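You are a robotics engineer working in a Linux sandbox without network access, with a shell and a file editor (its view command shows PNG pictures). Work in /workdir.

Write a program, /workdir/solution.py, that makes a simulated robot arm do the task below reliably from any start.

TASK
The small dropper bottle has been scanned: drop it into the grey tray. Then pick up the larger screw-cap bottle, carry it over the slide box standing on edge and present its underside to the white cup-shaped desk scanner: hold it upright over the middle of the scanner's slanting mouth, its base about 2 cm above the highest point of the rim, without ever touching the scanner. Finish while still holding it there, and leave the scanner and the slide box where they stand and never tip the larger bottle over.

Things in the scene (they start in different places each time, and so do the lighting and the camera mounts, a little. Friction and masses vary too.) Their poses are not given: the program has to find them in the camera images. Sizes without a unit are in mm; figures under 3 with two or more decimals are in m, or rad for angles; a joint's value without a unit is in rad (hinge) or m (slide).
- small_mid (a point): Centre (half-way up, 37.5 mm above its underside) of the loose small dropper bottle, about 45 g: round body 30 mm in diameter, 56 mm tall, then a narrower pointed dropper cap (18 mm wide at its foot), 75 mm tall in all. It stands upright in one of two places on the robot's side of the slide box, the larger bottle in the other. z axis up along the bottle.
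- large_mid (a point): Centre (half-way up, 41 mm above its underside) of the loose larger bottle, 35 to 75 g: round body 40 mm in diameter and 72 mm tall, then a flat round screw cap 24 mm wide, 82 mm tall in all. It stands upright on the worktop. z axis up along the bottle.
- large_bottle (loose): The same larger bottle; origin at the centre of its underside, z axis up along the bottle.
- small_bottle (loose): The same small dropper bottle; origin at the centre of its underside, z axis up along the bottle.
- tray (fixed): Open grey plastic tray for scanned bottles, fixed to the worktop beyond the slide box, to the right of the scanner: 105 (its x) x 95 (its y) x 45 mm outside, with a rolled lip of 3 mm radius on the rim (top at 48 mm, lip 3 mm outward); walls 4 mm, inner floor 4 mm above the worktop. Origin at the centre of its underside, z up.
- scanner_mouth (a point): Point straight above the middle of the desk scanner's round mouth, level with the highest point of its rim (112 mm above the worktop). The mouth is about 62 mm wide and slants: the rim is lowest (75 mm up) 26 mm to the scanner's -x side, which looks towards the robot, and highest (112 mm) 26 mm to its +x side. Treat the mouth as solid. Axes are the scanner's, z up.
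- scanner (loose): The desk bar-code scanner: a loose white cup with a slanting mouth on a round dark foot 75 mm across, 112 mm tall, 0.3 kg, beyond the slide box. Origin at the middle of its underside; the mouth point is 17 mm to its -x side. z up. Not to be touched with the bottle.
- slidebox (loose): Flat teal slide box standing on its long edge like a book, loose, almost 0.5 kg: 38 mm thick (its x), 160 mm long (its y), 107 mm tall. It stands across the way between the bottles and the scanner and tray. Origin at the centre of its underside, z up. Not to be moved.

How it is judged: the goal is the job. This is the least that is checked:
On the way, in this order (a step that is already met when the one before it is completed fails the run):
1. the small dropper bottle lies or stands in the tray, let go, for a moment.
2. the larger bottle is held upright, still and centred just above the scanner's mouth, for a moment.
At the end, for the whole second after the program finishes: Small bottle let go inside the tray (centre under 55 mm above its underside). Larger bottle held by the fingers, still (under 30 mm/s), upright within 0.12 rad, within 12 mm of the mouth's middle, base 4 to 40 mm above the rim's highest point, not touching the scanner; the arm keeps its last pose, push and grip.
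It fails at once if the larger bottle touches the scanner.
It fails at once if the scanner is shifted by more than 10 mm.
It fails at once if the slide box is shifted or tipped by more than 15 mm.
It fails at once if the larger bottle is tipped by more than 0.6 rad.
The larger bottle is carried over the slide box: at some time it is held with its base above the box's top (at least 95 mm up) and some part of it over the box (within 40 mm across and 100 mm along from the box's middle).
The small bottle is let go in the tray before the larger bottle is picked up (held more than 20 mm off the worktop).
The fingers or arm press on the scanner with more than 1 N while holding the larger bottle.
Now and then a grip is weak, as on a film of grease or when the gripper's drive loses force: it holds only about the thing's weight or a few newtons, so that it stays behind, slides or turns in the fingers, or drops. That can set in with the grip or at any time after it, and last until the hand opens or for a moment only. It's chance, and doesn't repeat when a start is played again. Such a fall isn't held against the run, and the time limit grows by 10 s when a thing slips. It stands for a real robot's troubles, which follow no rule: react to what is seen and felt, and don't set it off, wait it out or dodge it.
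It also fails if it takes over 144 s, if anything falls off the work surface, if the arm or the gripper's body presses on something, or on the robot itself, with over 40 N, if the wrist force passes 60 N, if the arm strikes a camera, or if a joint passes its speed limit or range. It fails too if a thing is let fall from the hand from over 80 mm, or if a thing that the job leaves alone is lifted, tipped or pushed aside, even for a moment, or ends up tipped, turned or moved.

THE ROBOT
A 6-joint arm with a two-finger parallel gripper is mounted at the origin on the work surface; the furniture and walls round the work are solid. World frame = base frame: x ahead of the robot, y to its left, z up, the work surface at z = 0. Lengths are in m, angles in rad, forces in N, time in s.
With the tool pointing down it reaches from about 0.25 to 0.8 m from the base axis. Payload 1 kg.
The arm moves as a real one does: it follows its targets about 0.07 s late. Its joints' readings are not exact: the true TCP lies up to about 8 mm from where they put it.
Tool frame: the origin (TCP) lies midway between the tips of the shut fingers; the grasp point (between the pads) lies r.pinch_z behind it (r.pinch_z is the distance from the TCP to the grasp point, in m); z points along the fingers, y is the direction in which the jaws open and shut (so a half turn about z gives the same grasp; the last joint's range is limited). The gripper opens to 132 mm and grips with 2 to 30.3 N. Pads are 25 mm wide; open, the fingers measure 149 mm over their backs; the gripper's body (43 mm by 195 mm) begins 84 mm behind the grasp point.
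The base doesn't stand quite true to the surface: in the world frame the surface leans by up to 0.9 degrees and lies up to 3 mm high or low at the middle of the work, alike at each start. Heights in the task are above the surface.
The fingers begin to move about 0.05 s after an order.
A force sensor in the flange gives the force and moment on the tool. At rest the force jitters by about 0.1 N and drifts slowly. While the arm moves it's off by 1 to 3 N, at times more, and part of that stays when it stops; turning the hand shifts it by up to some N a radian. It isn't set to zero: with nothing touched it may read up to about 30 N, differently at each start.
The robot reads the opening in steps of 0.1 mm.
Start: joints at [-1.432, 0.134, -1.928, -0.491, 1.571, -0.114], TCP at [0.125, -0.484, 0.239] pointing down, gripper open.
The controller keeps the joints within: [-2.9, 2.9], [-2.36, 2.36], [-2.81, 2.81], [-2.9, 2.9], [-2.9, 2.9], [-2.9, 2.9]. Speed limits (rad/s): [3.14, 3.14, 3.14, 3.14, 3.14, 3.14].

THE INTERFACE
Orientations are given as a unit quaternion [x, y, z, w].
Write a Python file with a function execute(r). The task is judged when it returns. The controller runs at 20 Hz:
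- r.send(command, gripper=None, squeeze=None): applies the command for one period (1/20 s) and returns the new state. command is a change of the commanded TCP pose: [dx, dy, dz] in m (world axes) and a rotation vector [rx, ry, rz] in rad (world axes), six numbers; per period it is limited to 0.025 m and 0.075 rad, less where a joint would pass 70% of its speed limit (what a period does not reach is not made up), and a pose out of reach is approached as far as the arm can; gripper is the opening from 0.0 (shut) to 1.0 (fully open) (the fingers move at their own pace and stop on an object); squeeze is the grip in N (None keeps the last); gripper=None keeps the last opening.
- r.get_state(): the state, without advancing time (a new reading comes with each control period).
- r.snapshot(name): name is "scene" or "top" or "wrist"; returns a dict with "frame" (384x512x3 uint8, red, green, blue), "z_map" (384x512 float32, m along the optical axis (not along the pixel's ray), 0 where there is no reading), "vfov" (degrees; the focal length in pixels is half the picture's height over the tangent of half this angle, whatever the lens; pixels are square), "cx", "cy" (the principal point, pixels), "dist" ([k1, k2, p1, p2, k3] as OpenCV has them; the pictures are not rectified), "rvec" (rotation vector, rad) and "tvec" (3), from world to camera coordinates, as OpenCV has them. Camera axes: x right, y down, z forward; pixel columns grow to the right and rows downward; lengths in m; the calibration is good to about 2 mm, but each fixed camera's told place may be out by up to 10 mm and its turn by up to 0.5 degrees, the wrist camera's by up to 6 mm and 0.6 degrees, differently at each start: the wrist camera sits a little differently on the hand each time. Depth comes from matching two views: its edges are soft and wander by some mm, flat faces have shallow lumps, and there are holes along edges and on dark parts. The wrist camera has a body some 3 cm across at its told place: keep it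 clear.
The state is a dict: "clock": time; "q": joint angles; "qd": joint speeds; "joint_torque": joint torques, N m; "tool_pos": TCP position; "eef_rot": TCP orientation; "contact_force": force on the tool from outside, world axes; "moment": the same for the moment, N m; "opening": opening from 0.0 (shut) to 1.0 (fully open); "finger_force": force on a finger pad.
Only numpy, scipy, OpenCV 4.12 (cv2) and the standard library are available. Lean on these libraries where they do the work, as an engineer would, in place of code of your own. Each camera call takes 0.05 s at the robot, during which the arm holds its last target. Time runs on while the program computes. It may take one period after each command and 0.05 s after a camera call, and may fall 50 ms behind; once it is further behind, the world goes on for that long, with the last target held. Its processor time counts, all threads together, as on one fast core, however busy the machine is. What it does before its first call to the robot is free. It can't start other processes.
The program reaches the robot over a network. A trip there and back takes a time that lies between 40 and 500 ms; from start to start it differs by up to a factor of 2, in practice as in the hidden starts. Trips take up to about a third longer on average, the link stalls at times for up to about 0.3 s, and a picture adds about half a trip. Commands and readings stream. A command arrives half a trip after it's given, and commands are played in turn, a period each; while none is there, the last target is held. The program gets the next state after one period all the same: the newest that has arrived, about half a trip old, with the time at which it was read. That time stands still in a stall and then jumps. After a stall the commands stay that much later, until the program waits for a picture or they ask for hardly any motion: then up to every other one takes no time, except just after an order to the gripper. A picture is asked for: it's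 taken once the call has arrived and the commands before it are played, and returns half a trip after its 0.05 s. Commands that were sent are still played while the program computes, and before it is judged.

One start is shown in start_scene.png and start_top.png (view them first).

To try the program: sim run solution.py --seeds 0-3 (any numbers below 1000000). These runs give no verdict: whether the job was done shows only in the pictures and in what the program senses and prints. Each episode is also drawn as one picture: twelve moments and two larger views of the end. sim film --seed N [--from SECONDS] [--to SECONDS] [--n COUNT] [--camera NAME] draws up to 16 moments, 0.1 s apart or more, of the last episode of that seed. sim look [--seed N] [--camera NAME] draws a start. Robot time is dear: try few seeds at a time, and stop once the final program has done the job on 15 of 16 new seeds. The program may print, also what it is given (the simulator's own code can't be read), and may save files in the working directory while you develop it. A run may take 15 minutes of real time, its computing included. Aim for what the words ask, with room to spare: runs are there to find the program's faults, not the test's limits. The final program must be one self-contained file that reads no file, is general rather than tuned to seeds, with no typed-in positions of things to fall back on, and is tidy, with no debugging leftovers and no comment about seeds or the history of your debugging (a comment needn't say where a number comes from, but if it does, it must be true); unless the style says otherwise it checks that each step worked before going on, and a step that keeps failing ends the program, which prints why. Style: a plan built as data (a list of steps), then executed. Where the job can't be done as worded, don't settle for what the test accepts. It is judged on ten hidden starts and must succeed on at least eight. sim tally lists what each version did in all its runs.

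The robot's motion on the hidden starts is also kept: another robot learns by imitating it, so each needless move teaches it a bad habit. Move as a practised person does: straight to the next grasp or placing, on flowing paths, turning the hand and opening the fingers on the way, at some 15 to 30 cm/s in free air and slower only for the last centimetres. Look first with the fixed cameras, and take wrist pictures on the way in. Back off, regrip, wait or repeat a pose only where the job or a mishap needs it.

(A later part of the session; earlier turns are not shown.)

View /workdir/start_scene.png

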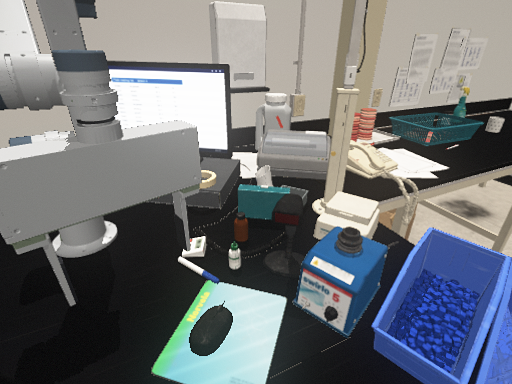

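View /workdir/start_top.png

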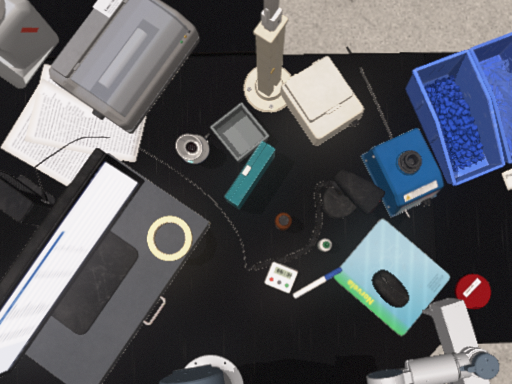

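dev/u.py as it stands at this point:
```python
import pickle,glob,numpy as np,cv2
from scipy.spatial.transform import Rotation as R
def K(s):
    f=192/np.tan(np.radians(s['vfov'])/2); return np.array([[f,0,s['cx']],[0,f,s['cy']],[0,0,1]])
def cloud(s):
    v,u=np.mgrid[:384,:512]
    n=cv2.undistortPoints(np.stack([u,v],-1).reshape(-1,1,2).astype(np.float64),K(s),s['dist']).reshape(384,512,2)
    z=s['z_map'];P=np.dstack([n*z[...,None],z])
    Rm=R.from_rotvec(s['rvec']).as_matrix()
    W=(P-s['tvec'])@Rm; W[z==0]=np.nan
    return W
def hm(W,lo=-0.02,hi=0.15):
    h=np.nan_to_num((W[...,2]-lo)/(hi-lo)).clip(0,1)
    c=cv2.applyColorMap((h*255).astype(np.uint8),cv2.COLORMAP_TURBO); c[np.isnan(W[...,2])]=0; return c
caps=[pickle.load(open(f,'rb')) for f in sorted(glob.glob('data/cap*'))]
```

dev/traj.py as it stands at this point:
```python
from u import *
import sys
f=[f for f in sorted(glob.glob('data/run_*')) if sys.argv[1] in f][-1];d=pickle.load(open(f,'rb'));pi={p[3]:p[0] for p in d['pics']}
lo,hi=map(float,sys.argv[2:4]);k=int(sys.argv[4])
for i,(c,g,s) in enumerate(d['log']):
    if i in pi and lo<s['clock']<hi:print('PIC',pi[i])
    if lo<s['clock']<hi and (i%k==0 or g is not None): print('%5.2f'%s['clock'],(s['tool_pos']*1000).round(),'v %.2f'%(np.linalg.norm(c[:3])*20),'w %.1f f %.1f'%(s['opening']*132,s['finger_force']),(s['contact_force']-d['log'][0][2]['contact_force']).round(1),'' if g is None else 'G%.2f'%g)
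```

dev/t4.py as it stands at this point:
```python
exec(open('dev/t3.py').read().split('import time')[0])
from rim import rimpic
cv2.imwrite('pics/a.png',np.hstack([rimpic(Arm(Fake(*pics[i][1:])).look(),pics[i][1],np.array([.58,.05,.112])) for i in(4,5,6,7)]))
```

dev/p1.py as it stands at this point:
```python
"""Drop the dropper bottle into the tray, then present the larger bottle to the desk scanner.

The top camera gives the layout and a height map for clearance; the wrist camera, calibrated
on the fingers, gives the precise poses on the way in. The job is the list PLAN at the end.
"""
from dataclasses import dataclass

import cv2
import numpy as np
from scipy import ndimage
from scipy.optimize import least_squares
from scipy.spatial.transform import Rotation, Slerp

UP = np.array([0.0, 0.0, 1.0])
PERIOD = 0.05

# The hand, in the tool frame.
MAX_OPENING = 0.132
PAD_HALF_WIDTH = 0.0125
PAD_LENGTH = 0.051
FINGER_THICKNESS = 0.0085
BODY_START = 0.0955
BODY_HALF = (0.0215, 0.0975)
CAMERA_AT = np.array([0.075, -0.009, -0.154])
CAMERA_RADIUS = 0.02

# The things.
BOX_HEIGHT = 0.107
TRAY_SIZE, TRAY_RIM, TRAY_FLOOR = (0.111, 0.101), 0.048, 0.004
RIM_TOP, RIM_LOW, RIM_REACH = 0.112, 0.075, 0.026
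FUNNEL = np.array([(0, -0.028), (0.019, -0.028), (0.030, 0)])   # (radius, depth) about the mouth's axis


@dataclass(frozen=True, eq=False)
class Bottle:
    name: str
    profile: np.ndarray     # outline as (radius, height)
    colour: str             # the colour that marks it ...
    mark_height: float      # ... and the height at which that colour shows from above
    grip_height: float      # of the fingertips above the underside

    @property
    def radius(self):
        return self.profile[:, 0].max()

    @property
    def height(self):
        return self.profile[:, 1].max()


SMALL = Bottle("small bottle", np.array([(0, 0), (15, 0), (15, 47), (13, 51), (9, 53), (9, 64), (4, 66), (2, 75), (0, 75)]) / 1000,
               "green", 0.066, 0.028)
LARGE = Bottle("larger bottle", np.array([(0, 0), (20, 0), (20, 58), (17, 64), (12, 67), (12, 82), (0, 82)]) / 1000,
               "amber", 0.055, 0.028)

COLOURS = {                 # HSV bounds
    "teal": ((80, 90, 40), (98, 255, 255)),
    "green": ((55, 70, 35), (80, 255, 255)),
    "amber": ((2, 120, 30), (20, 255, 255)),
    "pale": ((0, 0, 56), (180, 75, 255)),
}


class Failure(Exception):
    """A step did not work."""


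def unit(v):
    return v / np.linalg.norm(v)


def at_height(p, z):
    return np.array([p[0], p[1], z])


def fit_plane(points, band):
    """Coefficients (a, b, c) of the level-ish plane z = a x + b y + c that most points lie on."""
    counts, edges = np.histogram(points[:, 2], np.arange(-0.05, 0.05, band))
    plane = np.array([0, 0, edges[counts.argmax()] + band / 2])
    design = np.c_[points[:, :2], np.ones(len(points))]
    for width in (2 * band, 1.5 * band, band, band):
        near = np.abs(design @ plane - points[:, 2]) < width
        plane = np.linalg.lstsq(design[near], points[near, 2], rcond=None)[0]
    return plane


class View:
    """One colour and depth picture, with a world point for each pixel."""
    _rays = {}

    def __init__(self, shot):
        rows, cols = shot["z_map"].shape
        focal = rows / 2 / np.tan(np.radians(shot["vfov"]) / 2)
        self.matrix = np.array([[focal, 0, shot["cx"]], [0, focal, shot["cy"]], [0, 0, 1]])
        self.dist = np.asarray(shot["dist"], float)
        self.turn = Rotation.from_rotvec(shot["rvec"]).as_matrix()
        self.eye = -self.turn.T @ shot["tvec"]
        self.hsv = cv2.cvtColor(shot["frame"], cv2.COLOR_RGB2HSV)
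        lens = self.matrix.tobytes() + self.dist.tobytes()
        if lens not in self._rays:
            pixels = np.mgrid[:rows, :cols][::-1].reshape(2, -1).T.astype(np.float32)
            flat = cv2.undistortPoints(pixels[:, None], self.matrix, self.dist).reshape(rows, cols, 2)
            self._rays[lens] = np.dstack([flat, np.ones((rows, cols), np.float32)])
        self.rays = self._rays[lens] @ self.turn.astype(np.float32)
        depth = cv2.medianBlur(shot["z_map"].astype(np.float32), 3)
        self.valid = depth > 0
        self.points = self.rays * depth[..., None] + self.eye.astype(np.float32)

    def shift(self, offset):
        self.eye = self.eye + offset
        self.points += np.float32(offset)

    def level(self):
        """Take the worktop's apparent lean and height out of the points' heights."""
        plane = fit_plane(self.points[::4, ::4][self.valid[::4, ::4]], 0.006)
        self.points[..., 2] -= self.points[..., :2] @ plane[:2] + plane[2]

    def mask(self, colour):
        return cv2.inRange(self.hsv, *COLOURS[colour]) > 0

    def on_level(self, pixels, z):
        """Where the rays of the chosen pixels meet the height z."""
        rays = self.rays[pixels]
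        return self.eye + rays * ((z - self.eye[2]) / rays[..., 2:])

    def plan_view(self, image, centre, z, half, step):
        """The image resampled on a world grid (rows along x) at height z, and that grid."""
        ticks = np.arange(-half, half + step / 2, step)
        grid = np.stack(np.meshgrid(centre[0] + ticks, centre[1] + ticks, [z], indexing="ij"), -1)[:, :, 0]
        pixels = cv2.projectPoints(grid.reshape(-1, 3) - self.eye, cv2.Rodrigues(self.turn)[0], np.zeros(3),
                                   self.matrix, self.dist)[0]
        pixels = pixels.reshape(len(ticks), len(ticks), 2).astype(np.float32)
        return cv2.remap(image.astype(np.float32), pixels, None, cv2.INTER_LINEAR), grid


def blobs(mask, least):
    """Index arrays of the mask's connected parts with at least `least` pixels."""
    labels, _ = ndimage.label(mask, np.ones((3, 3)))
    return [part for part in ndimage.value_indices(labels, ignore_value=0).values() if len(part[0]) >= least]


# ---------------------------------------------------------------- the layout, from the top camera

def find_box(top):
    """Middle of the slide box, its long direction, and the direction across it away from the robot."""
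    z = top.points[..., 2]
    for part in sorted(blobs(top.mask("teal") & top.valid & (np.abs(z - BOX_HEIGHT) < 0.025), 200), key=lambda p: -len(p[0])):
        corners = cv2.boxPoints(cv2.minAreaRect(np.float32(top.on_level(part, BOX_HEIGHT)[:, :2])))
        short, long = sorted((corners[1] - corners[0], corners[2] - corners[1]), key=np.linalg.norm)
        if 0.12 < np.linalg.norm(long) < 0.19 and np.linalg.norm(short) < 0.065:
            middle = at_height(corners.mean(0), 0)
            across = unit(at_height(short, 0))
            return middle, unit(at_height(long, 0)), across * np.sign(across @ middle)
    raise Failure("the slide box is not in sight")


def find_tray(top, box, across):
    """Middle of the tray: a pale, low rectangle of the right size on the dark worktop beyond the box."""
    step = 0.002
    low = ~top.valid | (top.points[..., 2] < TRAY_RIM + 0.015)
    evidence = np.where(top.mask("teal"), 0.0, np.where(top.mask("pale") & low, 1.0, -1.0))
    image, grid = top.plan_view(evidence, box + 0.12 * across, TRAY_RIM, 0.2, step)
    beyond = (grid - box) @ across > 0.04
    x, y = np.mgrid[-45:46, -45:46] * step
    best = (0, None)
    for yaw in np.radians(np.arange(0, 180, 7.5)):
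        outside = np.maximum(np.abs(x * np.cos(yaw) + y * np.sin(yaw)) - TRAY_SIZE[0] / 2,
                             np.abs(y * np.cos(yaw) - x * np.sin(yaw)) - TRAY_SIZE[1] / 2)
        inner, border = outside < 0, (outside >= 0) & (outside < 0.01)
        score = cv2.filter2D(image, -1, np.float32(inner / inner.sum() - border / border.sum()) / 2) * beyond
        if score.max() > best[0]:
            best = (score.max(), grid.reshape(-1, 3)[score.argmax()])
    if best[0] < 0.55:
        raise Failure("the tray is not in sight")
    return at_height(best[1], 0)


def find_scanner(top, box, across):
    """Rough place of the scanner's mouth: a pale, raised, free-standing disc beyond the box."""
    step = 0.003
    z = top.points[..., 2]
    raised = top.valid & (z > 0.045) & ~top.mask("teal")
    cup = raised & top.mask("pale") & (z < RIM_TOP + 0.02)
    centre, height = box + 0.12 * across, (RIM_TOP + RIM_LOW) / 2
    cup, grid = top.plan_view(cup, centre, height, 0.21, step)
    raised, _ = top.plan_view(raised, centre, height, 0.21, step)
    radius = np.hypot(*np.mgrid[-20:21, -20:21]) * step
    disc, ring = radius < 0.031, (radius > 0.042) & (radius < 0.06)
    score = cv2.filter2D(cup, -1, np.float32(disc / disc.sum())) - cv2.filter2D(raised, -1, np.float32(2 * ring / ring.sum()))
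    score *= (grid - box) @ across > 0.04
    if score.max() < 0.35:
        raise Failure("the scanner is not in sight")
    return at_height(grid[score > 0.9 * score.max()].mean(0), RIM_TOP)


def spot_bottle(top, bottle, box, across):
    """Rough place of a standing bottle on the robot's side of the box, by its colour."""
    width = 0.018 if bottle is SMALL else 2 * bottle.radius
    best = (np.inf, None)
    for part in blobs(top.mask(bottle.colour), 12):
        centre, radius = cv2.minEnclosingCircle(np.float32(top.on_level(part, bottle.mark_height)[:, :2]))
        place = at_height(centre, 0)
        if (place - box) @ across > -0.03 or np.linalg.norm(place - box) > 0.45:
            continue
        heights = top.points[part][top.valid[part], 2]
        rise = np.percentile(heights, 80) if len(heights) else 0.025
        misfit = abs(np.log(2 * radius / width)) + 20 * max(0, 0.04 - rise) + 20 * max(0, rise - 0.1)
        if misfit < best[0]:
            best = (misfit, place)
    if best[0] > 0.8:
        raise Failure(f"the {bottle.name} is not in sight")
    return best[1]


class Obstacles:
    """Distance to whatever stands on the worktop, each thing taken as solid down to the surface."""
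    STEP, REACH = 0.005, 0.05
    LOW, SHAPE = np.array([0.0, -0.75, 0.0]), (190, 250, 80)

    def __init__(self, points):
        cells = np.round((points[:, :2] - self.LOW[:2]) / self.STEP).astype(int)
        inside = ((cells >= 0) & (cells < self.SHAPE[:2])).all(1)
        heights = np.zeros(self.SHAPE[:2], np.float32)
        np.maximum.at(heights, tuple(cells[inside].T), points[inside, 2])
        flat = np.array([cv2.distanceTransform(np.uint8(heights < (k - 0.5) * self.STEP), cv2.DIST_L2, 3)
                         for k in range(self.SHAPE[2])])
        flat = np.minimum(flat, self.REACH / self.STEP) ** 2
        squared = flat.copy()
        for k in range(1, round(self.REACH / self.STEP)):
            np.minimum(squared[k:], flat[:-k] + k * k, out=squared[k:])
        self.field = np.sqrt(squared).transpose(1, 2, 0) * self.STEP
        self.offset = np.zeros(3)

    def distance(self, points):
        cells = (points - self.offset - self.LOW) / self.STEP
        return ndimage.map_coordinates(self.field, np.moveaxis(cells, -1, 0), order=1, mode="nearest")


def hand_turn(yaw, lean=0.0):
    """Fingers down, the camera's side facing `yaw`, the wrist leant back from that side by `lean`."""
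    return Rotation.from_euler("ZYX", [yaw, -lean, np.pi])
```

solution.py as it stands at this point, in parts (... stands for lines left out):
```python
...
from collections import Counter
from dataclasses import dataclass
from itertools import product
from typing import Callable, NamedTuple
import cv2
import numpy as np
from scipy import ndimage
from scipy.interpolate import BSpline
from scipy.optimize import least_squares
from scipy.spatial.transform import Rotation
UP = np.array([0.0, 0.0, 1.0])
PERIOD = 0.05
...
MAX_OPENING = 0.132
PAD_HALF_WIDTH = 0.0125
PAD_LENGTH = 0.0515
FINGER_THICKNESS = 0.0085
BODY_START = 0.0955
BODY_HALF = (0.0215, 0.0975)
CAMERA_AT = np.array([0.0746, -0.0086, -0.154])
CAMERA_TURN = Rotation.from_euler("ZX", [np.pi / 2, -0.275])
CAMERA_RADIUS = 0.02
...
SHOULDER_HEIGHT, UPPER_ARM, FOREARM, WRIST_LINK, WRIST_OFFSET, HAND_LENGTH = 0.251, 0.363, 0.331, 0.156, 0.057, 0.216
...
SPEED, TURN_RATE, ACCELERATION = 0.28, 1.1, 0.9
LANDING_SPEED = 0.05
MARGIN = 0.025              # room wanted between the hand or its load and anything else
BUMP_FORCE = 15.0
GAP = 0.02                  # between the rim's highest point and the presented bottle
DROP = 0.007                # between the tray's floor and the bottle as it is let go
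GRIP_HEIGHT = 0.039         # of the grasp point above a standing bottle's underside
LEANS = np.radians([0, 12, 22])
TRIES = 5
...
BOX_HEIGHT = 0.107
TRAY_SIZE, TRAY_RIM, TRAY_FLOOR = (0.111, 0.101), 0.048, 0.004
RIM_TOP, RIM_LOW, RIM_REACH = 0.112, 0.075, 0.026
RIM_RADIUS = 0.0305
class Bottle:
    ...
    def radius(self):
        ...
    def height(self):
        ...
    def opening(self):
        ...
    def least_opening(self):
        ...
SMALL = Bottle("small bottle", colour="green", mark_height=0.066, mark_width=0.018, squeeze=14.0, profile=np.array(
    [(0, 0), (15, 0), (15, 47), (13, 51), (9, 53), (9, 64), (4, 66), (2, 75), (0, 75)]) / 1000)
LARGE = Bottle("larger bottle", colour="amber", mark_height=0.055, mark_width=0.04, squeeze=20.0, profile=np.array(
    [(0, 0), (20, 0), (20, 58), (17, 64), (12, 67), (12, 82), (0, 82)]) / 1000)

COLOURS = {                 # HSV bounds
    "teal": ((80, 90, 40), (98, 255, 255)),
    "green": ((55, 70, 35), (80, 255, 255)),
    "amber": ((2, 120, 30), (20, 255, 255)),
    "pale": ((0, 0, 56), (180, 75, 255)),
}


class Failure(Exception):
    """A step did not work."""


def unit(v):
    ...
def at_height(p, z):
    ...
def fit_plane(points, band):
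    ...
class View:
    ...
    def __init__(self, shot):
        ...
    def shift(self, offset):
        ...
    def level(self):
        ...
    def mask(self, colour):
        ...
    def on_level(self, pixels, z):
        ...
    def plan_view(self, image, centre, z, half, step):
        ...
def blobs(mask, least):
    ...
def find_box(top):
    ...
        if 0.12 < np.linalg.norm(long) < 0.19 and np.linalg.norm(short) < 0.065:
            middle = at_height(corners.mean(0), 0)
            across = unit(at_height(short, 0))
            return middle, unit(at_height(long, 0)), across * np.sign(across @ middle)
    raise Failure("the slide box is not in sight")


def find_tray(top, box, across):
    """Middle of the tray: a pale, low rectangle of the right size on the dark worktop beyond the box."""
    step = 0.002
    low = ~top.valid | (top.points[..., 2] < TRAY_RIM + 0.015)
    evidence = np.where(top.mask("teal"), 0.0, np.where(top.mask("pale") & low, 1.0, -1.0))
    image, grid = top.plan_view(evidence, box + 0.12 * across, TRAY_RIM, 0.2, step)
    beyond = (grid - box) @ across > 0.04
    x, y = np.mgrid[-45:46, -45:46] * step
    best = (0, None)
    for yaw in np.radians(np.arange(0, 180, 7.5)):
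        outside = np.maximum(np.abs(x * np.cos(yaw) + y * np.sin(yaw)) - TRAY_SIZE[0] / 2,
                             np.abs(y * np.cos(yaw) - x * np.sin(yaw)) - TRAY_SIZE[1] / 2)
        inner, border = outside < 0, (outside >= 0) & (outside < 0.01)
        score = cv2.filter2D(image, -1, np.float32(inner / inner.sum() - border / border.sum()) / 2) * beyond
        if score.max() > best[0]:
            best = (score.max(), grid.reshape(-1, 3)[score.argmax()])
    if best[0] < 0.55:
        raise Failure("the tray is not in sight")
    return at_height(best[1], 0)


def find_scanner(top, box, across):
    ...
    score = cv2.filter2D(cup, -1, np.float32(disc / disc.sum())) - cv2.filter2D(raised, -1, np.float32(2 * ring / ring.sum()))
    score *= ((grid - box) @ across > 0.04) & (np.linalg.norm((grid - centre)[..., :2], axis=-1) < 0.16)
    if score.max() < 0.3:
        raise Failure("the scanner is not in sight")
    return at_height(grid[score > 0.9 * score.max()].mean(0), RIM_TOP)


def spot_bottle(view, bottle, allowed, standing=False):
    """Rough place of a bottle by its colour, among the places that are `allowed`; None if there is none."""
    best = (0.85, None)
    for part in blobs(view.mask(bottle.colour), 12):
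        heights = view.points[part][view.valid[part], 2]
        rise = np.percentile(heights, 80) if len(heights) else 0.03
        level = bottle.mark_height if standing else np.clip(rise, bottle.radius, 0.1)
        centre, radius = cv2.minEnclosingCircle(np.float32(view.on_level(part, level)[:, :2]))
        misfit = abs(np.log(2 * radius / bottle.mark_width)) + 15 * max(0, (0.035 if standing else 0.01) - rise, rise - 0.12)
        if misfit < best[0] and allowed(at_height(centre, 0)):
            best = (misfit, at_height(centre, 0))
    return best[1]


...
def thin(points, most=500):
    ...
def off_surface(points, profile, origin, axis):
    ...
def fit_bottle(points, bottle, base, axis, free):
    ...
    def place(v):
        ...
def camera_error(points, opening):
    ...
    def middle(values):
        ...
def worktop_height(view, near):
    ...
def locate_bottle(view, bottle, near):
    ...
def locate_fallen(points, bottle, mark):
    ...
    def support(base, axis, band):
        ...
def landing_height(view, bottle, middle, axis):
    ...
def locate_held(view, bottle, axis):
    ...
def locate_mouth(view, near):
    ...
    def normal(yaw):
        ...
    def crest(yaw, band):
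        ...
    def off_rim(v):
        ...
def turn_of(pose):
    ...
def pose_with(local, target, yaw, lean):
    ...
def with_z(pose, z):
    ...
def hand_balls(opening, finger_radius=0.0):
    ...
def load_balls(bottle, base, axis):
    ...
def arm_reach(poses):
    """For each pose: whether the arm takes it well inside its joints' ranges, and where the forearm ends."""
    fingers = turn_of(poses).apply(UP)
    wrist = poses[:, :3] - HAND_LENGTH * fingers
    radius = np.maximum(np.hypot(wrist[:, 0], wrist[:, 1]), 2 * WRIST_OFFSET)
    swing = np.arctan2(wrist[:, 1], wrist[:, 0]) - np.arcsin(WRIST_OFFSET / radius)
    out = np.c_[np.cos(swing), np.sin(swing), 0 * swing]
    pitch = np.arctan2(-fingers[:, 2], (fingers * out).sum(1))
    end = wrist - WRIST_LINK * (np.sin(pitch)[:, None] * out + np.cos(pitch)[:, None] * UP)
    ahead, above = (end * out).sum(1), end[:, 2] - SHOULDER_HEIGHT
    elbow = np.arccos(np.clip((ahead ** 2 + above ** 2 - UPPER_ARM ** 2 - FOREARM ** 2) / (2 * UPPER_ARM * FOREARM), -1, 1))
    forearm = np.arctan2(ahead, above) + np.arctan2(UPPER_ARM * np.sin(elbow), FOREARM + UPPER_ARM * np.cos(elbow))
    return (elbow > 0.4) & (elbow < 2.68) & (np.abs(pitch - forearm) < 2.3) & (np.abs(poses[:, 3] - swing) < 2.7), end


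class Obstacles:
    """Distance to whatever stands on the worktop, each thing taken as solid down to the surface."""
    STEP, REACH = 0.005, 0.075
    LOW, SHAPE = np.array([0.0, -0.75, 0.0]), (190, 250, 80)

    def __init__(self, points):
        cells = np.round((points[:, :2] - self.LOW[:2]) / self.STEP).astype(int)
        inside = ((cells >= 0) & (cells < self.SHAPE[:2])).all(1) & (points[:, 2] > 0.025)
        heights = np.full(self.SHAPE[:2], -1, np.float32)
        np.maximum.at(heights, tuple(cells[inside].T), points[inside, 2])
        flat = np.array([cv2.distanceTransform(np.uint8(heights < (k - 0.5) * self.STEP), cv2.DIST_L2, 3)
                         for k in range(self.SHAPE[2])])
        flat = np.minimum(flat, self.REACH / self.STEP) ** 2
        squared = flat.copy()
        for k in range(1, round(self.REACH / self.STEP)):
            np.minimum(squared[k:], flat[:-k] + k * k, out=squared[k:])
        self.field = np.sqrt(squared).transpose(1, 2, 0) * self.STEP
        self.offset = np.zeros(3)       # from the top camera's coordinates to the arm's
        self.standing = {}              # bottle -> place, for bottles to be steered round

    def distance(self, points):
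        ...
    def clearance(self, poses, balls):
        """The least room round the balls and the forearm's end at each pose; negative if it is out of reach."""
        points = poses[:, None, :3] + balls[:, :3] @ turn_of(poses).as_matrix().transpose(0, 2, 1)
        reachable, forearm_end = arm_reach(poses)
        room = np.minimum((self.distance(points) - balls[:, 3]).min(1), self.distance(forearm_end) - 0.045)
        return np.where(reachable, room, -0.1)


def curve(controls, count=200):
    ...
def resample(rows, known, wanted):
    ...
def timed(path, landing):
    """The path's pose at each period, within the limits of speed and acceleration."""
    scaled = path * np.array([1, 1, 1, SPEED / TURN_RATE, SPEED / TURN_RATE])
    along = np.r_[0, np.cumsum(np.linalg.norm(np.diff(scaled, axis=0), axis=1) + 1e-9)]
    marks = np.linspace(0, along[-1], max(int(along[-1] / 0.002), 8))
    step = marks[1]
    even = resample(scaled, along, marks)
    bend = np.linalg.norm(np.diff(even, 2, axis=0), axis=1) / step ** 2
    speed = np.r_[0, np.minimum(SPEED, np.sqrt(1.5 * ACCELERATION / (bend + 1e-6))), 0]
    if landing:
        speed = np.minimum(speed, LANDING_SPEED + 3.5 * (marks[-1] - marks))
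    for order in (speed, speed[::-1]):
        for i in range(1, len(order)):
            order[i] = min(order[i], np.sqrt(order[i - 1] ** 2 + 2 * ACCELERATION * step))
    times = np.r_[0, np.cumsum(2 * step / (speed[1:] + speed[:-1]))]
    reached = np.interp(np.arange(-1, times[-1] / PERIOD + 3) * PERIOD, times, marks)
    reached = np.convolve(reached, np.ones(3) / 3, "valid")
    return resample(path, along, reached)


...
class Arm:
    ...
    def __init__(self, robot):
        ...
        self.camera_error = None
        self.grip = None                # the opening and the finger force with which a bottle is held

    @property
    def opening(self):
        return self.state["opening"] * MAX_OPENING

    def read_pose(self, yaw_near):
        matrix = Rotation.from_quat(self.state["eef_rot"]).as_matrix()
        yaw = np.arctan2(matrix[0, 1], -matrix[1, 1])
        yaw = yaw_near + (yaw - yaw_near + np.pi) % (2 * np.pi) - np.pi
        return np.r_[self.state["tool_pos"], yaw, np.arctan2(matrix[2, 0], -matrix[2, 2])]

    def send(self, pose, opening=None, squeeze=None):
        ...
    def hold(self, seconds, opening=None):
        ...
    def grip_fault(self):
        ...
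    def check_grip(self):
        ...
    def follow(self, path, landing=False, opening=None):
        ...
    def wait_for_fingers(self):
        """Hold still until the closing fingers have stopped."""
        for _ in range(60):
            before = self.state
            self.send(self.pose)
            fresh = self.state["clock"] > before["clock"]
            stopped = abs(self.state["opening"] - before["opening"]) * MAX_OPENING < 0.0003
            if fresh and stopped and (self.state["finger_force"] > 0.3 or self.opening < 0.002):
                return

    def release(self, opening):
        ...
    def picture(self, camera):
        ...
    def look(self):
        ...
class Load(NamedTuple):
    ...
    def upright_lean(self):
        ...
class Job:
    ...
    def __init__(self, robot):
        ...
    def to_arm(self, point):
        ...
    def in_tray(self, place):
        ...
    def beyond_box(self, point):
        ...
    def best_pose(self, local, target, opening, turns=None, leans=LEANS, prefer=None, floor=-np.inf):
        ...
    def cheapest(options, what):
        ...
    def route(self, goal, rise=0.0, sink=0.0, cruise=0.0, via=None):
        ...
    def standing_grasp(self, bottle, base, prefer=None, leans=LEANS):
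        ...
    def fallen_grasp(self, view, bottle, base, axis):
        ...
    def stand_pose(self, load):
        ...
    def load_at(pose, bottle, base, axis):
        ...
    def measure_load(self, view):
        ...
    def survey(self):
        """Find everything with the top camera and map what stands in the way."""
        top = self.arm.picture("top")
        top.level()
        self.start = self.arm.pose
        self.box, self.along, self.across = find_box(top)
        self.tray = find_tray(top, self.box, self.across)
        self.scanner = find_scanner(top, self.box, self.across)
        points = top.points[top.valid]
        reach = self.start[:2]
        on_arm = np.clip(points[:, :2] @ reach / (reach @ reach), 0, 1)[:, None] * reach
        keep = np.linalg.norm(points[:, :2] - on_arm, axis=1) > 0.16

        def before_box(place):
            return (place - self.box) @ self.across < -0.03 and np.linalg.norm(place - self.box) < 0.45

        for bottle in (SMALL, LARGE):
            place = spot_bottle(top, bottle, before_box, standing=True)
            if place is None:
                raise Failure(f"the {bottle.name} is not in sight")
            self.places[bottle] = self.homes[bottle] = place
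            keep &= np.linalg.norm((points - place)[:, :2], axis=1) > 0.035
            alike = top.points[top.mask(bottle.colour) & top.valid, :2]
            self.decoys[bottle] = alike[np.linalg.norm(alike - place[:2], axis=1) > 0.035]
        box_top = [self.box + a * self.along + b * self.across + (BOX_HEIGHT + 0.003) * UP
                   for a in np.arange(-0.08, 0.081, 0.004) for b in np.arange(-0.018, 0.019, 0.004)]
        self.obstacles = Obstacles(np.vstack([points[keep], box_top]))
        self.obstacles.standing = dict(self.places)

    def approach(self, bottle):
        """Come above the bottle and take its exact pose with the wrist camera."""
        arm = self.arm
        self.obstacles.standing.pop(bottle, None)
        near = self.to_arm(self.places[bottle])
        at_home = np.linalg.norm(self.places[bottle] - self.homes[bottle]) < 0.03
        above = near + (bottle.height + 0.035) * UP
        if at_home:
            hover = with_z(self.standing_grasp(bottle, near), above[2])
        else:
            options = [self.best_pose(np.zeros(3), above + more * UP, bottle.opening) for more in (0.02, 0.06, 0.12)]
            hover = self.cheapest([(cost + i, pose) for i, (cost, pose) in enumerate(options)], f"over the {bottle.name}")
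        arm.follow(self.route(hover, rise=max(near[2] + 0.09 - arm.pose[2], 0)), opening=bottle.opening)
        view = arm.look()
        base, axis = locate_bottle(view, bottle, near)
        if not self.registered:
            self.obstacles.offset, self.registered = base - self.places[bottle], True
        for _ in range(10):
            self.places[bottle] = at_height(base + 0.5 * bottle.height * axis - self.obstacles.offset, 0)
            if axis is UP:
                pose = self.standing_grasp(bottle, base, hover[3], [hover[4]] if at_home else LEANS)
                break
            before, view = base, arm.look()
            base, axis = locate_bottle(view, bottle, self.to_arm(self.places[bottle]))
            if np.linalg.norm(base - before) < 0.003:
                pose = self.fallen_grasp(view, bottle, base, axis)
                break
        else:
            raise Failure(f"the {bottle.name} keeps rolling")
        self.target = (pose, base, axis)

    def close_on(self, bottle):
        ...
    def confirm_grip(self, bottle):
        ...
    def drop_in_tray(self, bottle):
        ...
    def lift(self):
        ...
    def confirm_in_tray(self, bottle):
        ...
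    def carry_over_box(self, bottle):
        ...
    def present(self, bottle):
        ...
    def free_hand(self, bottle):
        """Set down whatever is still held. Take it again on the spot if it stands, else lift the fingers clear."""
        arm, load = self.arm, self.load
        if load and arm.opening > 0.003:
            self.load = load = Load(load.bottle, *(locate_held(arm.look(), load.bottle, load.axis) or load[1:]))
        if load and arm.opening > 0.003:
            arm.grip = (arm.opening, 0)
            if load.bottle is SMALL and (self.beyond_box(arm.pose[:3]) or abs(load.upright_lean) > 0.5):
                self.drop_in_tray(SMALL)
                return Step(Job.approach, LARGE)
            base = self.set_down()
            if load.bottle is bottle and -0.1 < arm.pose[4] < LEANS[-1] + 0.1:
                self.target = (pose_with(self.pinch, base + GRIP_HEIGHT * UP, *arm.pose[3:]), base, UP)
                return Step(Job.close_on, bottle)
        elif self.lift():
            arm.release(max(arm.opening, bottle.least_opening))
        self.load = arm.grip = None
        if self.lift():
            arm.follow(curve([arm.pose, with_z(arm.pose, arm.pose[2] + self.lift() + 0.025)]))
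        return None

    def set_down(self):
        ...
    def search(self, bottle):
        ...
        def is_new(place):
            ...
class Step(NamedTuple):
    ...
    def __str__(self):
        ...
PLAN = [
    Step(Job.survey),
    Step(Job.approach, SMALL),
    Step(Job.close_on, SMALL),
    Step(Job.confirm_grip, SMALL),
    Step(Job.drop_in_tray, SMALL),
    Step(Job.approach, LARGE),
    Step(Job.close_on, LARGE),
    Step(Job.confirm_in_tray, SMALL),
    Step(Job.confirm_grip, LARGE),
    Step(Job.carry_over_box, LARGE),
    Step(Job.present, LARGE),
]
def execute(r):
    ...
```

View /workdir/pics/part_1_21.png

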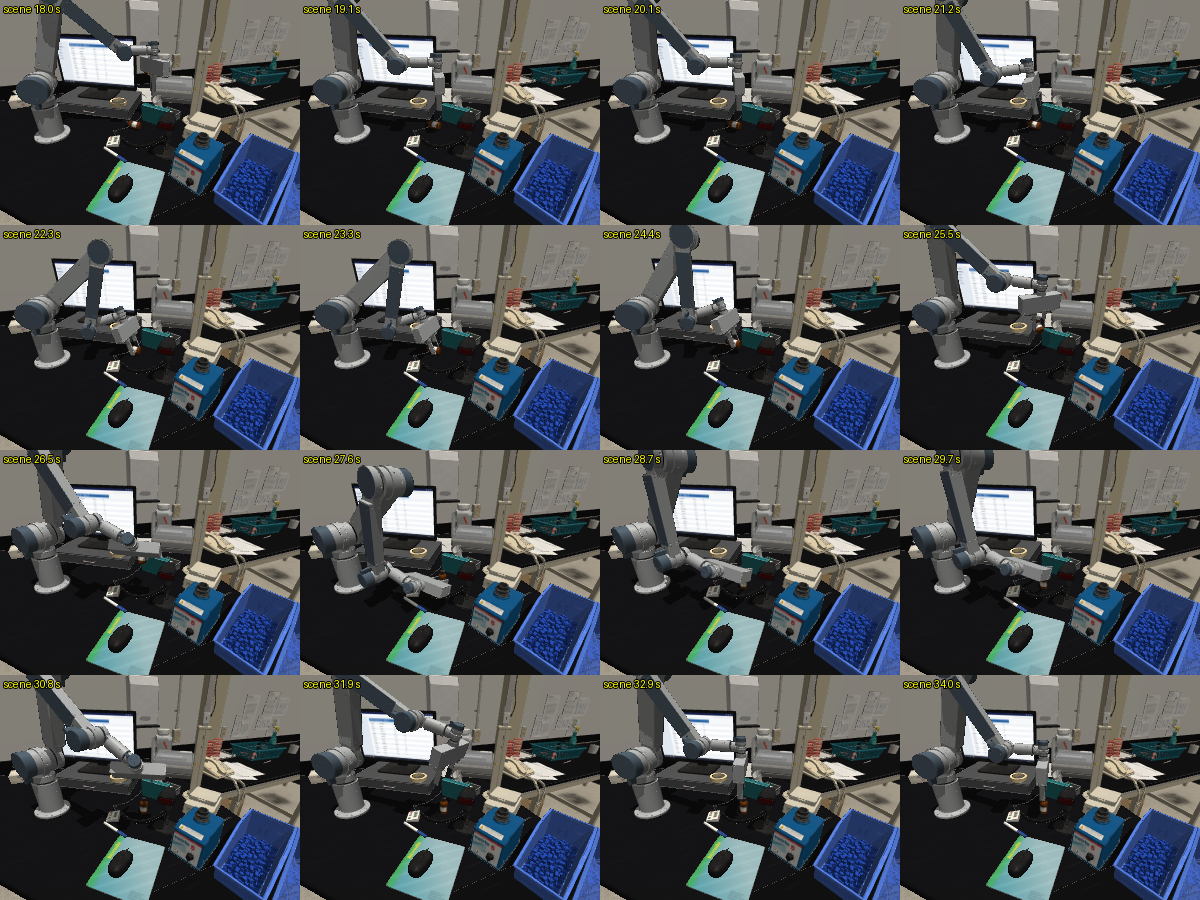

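```bash
cd /workdir; python3 - <<'E'
exec(open('dev/ed.py').read())
rep('''        return np.where(reachable, room, -0.1)
''','''        bulky = balls[:, 2] < -BODY_START + 0.001
        over_litter = (points[:, bulky, 2] - balls[bulky, 3]).min(1) - self.offset[2] - self.LITTER
        return np.where(reachable, np.minimum(room, over_litter), -0.1)
''')
rep("    STEP, REACH = 0.005, 0.075\n","    STEP, REACH = 0.005, 0.075\n    LITTER = 0.025                      # lower things are not mapped: only the fingers may go that low\n")
rep("(points[:, 2] > 0.025)\n        heights","(points[:, 2] > self.LITTER)\n        heights")
rep("    scaled = path * np.array([1, 1, 1, SPEED / TURN_RATE, SPEED / TURN_RATE])\n",
"""    lever = SPEED / (TURN_RATE * max(np.cos(path[:, 4]).min(), 0.5))    # a leaning wrist's joints have to turn faster
    scaled = path * np.array([1, 1, 1, lever, lever])
""")
rep('''        self.obstacles.standing.pop(bottle, None)
''','''        self.obstacles.standing = {LARGE: self.places[LARGE]} if bottle is SMALL else {}
''')
rep("        self.obstacles.standing = dict(self.places)\n","")
rep('''        if load and arm.opening > 0.003:
            self.load = load = Load(load.bottle, *(locate_held(arm.look(), load.bottle, load.axis) or load[1:]))
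        if load and arm.opening > 0.003:
''','''        view = arm.look() if load and not arm.empty else None
        if load and not arm.empty:
            self.load = load = Load(load.bottle, *(locate_held(view, load.bottle, load.axis) or load[1:]))
''')
rep('''        elif self.lift():
            arm.release(max(arm.opening, bottle.least_opening))
''','''        elif not arm.empty and arm.state["finger_force"] > 0.3:
            arm.release(arm.opening + 0.016)
''')
rep('''    def read_pose(''','''    @property
    def empty(self):
        """Whether the fingers have shut on nothing."""
        return self.opening < 0.004

    def read_pose(''')
rep("or self.opening < 0.002)","or self.empty)")
save()
E
cat > dev/stress.py <<'E'
from u import *
import sys,time;sys.path.insert(0,'.')
import solution as S
from solution import *
runs=[pickle.load(open(f,'rb')) for f in sorted(glob.glob('data/run_*'))]
class Fake:
    pinch_z=.0115
    def __init__(s,x,st): s.x=x;s.st=st
    def get_state(s): return s.st
    def snapshot(s,n): return s.x
def tint(x,g): return dict(x,frame=(x['frame']*np.array(g)).clip(0,255).astype(np.uint8))
G=[(1,1,1),(.7,.7,.7),(1.4,1.4,1.4),(1.1,1,.87),(.9,1,1.12),(.55,.55,.55)]
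S.Obstacles.__init__=lambda s,p:None
for k,d in enumerate(runs):
    ref=None;o=[]
    w=[p for p in d['pics'] if p[0]=='wrist']
    for g in G:
        try:
            j=Job(Fake(tint(d['pics'][0][1],g),caps[0]['state']));j.survey();v=[j.tray,j.scanner,j.places[SMALL],j.places[LARGE],j.box]
            for p,b in zip(w,(SMALL,LARGE)) if len(w)<=4 else ():
                a=Arm(Fake(tint(p[1],g),p[2]));a.camera_error=d['err'];v.append(locate_bottle(a.look(),b,j.places[b]+d['offset'])[0])
            v=np.array(v);ref=v if ref is None else ref;e=np.linalg.norm(v-ref,axis=1);o.append('%d@%d'%(e.max()*1e3,e.argmax()))
        except Failure as e:o.append(str(e))
    a=Arm(Fake(w[0][1],w[0][2]));med=np.median;n=[]
    np.median=lambda x,**k:(n.append(len(x)),med(x,**k))[1];a.look();np.median=med
    print(k,o,n,(a.camera_error*1e3).round(1))
E
python3 dev/stress.py
```

```text
0 ['0@0', '1@0', '2@0', '2@2', '2@2', '3@4'] [223, 447, 705, 356] [-3.6  2.4  0.1]
1 ['0@0', '1@4', '0@1', 'the scanner is not in sight', '0@3', '2@4'] [243, 408, 702, 372] [-2.7 -3.6  0.2]
2 ['0@0', '11@0', '10@0', '10@0', '10@0', 'the tray is not in sight'] [198, 413, 708, 299] [-4.5  1.1  1.7]
3 ['0@0', '1@1', '0@1', '1@0', '0@3', '1@3'] [247, 393, 653, 384] [0.4 0.7 6.6]
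4 ['0@0', '2@4', '0@1', '1@2', '0@3', '2@4'] [218, 427, 687, 332] [ 0.2  0.7 -1.2]
5 ['0@0', '1@4', '0@1', '2@0', '0@3', '1@4'] [198, 455, 603, 326] [4.1 1.7 3.1]
6 ['0@0', '0@3', 'the tray is not in sight', '0@1', '1@2', '2@0'] [222, 365, 672, 377] [-0.5  2.2 -2.8]
7 ['0@0', '2@3', '2@0', '1@3', '1@2', '2@3'] [292, 410, 677, 326] [-0.5 -1.2 -0.1]
8 ['0@0', '1@4', '0@0', 'the scanner is not in sight', '0@1', '1@3'] [290, 413, 666, 377] [-1.6 -1.6 -0.3]
9 ['0@0', '1@3', '2@0', '0@2', '4@2', '2@3'] [209, 477, 688, 326] [-0.4  2.9 -0.5]
10 ['0@0', '2@0', '0@1', 'the scanner is not in sight', '0@2', '14@0'] [269, 295, 631, 303] [-3.5 -3.4  3.6]
11 ['0@0', '4@4', '2@0', '1@0', '2@0', '4@4'] [219, 442, 592, 392] [ 1.3 -0.1 -2.2]
12 ['0@0', '1@4', '0@1', '1@2', '1@4', 'the tray is not in sight'] [283, 490, 671, 329] [-5.   2.   3.3]
13 ['0@0', '1@3', '2@0', 'the scanner is not in sight', '1@0', '1@4'] [236, 400, 681, 334] [-2.8  2.1  0.2]
14 ['0@0', '1@0', '2@0', '1@2', '1@0', '1@4'] [237, 420, 680, 313] [-0.3  3.3 -1.7]
15 ['0@0', '281@0', '2@0', '3@3', '3@3', '282@0'] [256, 434, 661, 402] [-0.1  0.6 -0.8]
16 ['0@0', '0@3', 'the tray is not in sight', '1@2', '1@0', '1@0'] [204, 300, 621, 316] [ 1.6  0.7 -0.5]
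```

```bash
cd /workdir; cat > dev/v6.py <<'E'
exec(open('dev/stress.py').read().split('G=[')[0])
ims=[]
for k,d in enumerate(runs):
    top=View(d['pics'][0][1]);top.level();box,al,ac=find_box(top)
    f=d['pics'][0][1]['frame'];c=box+.1*ac
    V=top.hsv[...,2];tb=top.valid&(abs(top.points[...,2])<.008)
    print(k,'table V',np.percentile(V[tb],[25,50,65]),'bright rgb',np.median(f[(V>120)&(V<250)&top.mask('pale')],0))
    low = ~top.valid | (top.points[..., 2] < TRAY_RIM + 0.015)
    ev = np.where(top.mask("teal"), 0.0, np.where(top.mask("pale") & low, 1.0, -1.0))
    a=top.plan_view(f[...,::-1],c,.048,.16,.002)[0];e=top.plan_view(ev*127+128,c,.048,.16,.002)[0];h=top.plan_view(np.where(top.valid,top.points[...,2].clip(0,.06)/.06*255,0),c,.048,.16,.002)[0]
    ims.append(np.vstack([a,np.dstack([e]*3),np.dstack([h]*3)]).astype(np.uint8))
ims+=[ims[0]*0]*(-len(ims)%9)
cv2.imwrite('pics/a.png',cv2.resize(np.vstack([np.hstack(ims[i:i+9]) for i in range(0,len(ims),9)]),None,fx=1.35,fy=1.35))
E
python3 dev/v6.py
```

View /workdir/pics/a.png

```text
0 table V [23. 25. 26.] bright rgb [178. 169. 154.]
1 table V [22. 23. 25.] bright rgb [189. 179. 156.]
2 table V [21. 23. 24.] bright rgb [185. 190. 181.]
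3 table V [24. 27. 29.] bright rgb [180. 181. 176.]
4 table V [22. 24. 26.] bright rgb [177. 170. 161.]
5 table V [23. 26. 28.] bright rgb [181. 184. 177.]
6 table V [30. 37. 41.] bright rgb [183. 188. 187.]
7 table V [22. 25. 27.] bright rgb [186. 190. 188.]
8 table V [23. 26. 28.] bright rgb [180. 188. 182.]
9 table V [23. 25. 27.] bright rgb [185. 195. 189.]
10 table V [24. 28. 32.] bright rgb [181. 168. 151.]
11 table V [22. 24. 26.] bright rgb [183. 180. 171.]
12 table V [21. 23. 24.] bright rgb [184. 179. 171.]
13 table V [21. 23. 24.] bright rgb [178. 167. 151.]
14 table V [27. 32. 37.] bright rgb [176. 180. 175.]
15 table V [26. 29. 41.] bright rgb [188. 181. 168.]
16 table V [26. 32. 38.] bright rgb [185. 182. 170.]
```

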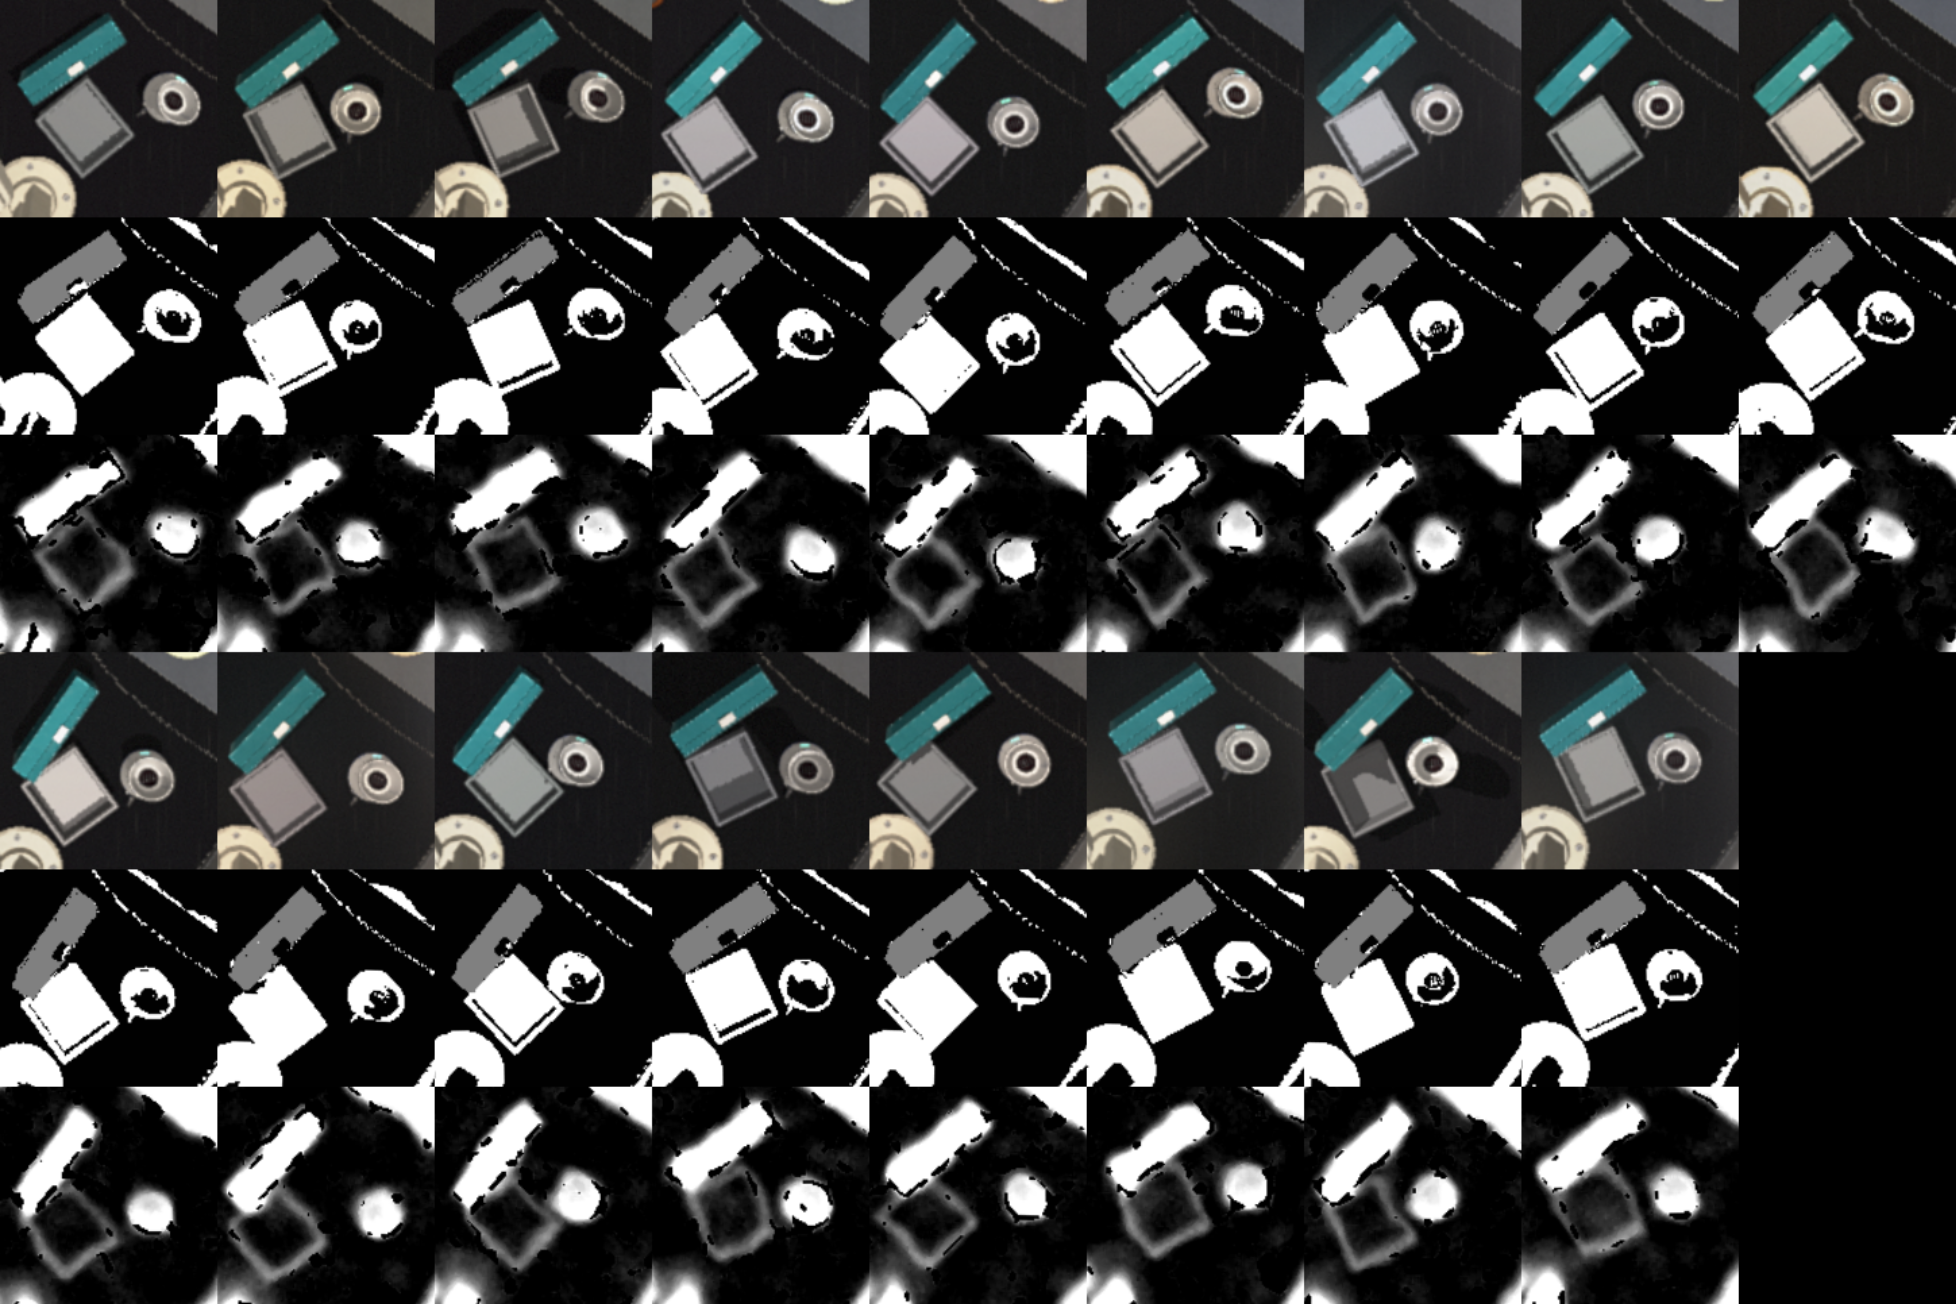

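```bash
cd /workdir; python3 - <<'E'
exec(open('dev/ed.py').read())
rep('''    "pale": ((0, 0, 56), (180, 75, 255)),\n''','')
a=s.index("def find_tray");b=s.index("def spot_bottle")
s=s[:a]+'''def paler_than_worktop(top, near):
    """Mask of what is clearly brighter than the worktop is round a place, the slide box apart."""
    value = top.hsv[..., 2]
    flat = top.valid & (np.abs(top.points[..., 2]) < 0.008) & (np.linalg.norm(top.points - near, axis=-1) < 0.14)
    pale = np.uint8(value > 1.55 * np.percentile(value[flat], 40))
    pale = cv2.morphologyEx(cv2.medianBlur(pale, 3), cv2.MORPH_CLOSE, np.ones((3, 3), np.uint8))
    return (pale > 0) & ~top.mask("teal")


def find_tray(top, box, across):
    """Middle of the tray: a pale, low rectangle of the right size with a raised rim, beyond the box."""
    step, centre = 0.002, box + 0.1 * across
    z = np.where(top.valid, top.points[..., 2], 0.01)
    low = z < TRAY_RIM + 0.015
    pale = np.where(top.mask("teal"), 0.0, np.where(paler_than_worktop(top, centre) & low, 1.0, -1.0))
    pale, grid = top.plan_view(pale, centre, TRAY_RIM, 0.2, step)
    raised, _ = top.plan_view(np.where(low, z / 0.02, 0.5).clip(0, 1), centre, TRAY_RIM, 0.2, step)
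    allowed = ((grid - box) @ across > 0.04) & (np.linalg.norm((grid - centre)[..., :2], axis=-1) < 0.14)
    x, y = np.mgrid[-45:46, -45:46] * step

    def contrast(image, more, less):
        return cv2.filter2D(image, -1, np.float32(more / more.sum() - less / less.sum()))

    best = (0, None)
    for yaw in np.radians(np.arange(0, 180, 10)):
        outside = np.maximum(np.abs(x * np.cos(yaw) + y * np.sin(yaw)) - TRAY_SIZE[0] / 2,
                             np.abs(y * np.cos(yaw) - x * np.sin(yaw)) - TRAY_SIZE[1] / 2)
        score = (contrast(pale, outside < 0, (outside >= 0) & (outside < 0.01))
                 + contrast(raised, (outside < 0) & (outside > -0.008), outside < -0.02)) * allowed
        if score.max() > best[0]:
            best = (score.max(), grid.reshape(-1, 3)[score.argmax()])
    if best[0] < 1.2:
        raise Failure("the tray is not in sight")
    return at_height(best[1], 0)


def find_scanner(top, box, across):
    """Rough place of the scanner's mouth: a pale, raised, free-standing disc beyond the box."""
    step, centre, height = 0.003, box + 0.1 * across, (RIM_TOP + RIM_LOW) / 2
    z = top.points[..., 2]
    raised = top.valid & (z > 0.045) & ~top.mask("teal")
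    cup = raised & paler_than_worktop(top, centre) & (z < RIM_TOP + 0.02)
    cup, grid = top.plan_view(cup, centre, height, 0.24, step)
    raised, _ = top.plan_view(raised, centre, height, 0.24, step)
    radius = np.hypot(*np.mgrid[-20:21, -20:21]) * step
    disc, ring = radius < 0.031, (radius > 0.042) & (radius < 0.06)
    score = cv2.filter2D(cup, -1, np.float32(disc / disc.sum()))
    score -= cv2.filter2D(raised, -1, np.float32(2 * ring / ring.sum()))
    score *= ((grid - box) @ across > 0.04) & (np.linalg.norm((grid - centre)[..., :2], axis=-1) < 0.17)
    if score.max() < 0.35:
        raise Failure("the scanner is not in sight")
    peak = grid.reshape(-1, 3)[score.argmax()]
    return at_height(grid[(score > 0.9 * score.max()) & (np.linalg.norm(grid - peak, axis=-1) < 0.02)].mean(0), RIM_TOP)


'''+s[b:]
save()
E
python3 dev/stress.py | cut -c1-110; sed -e 's/    if best\[0\] < 1.2:/    print("tray %.2f"%best[0],end=" ")\n&/' -e 's/    if score.max() < 0.35:/    print("scan %.2f second %.2f"%(score.max(),score[np.linalg.norm(grid-grid.reshape(-1,3)[score.argmax()],axis=-1)>.05].max()),end=" ")\n&/' solution.py > dev/solp.py; python3 - <<'E'
import sys;sys.path.insert(0,'dev')
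exec(open('dev/stress.py').read().split('G=[')[0])
import solp
for d in runs:
    j=solp.Job(Fake(d['pics'][0][1],caps[0]['state']));t=time.time();j.survey();print(((j.tray-d['job']['tray'])*1e3).round(),((j.scanner-d['job']['scanner'])*1e3).round(),round(time.time()-t,2), ((d['job']['mouth']-j.scanner-d['offset'])*1e3).round() if 'mouth' in d['job'] else '')
E
```

```text
0 ['0@0', '1@4', '0@3', '2@2', '2@2', '3@4'] [223, 447, 705, 356] [-3.6  2.4  0.1]
1 ['0@0', '1@0', '0@0', '1@2', '0@3', '2@0'] [243, 408, 702, 372] [-2.7 -3.6  0.2]
2 ['0@0', '1@2', '1@4', '1@2', '1@2', '1@0'] [198, 413, 708, 299] [-4.5  1.1  1.7]
3 ['0@0', '1@2', '0@6', '1@0', '2@0', '1@3'] [247, 393, 653, 384] [0.4 0.7 6.6]
4 ['0@0', '2@4', '0@3', '2@0', '2@0', '2@4'] [218, 427, 687, 332] [ 0.2  0.7 -1.2]
5 ['0@0', '1@0', '0@0', '1@3', '2@0', '1@4'] [198, 455, 603, 326] [4.1 1.7 3.1]
6 ['0@0', '0@3', '0@0', '1@0', '1@2', '2@0'] [222, 365, 672, 377] [-0.5  2.2 -2.8]
7 ['0@0', '2@3', '0@3', '1@3', '1@2', '2@3'] [292, 410, 677, 326] [-0.5 -1.2 -0.1]
8 ['0@0', '1@0', '0@0', '1@4', '0@3', '1@0'] [290, 413, 666, 377] [-1.6 -1.6 -0.3]
9 ['0@0', '1@3', '0@5', '0@2', '4@2', '2@3'] [209, 477, 688, 326] [-0.4  2.9 -0.5]
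10 ['0@0', '0@3', '0@3', '0@3', '0@2', '2@4'] [269, 295, 631, 303] [-3.5 -3.4  3.6]
11 ['0@0', '4@4', '0@0', '1@0', '0@2', '4@4'] [219, 442, 592, 392] [ 1.3 -0.1 -2.2]
12 ['0@0', '2@0', '0@0', '2@0', '1@4', '2@4'] [283, 490, 671, 329] [-5.   2.   3.3]
13 ['0@0', '1@3', '0@3', '1@3', '1@0', '1@4'] [236, 400, 681, 334] [-2.8  2.1  0.2]
14 ['0@0', '1@4', '0@0', '1@2', '0@2', '1@4'] [237, 420, 680, 313] [-0.3  3.3 -1.7]
15 ['0@0', '0@1', '0@0', '3@3', '3@3', '0@0'] [256, 434, 661, 402] [-0.1  0.6 -0.8]
16 ['0@0', '0@3', '0@3', '1@0', '1@1', '1@3'] [204, 300, 621, 316] [ 1.6  0.7 -0.5]
tray 2.10 scan 0.82 second 0.04 [2. 2. 0.] [-0.  0.  0.] 0.33 [-1.  2.  3.]
tray 1.95 scan 0.80 second 0.12 [-2. -2.  0.] [-0.  1.  0.] 0.28 [ 5. -3.  3.]
tray 1.96 scan 0.92 second 0.10 [10.  4.  0.] [-0.  0.  0.] 0.27 [ 2. -0.  3.]
tray 1.91 scan 0.86 second 0.07 [-2. -1.  0.] [ 0. -1.  0.] 0.26 
tray 2.00 scan 0.80 second 0.09 [-1.  1.  0.] [-0.  0.  0.] 0.26 
tray 2.00 scan 0.80 second 0.07 [ 0. -0.  0.] [ 0. -1.  0.] 0.26 
tray 1.97 scan 0.77 second 0.06 [2. 0. 0.] [-0.  0.  0.] 0.26 
tray 2.06 scan 0.87 second 0.06 [-1. -2.  0.] [-0. -1.  0.] 0.27 
tray 1.81 scan 0.86 second 0.11 [-3. -1.  0.] [0. 0. 0.] 0.27 
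tray 2.05 scan 0.85 second 0.07 [-2. -0.  0.] [ 0. -1.  0.] 0.26 [0. 0. 3.]
tray 2.05 scan 0.90 second 0.10 [-1. -1.  0.] [ 0. -0.  0.] 0.28 [2. 1. 4.]
tray 1.99 scan 0.96 second 0.14 [ 0. -1.  0.] [-0. -0.  0.] 0.28 [0. 4. 4.]
tray 1.97 scan 0.80 second 0.10 [2. 0. 0.] [-0. -1.  0.] 0.27 [4. 2. 2.]
tray 1.82 scan 0.83 second 0.10 [-2.  2.  0.] [-0. -0.  0.] 0.27 [ 3. -2.  3.]
tray 1.98 scan 0.76 second 0.11 [-0. -2.  0.] [-0.  0.  0.] 0.27 [ 1. -2.  3.]
tray 2.09 scan 0.93 second 0.02 [1. 1. 0.] [-0.  0.  0.] 0.29 [-1. -2.  2.]
tray 1.84 scan 0.76 second 0.09 [-0. -2.  0.] [-0.  0.  0.] 0.27 [ 2. -2.  3.]
```

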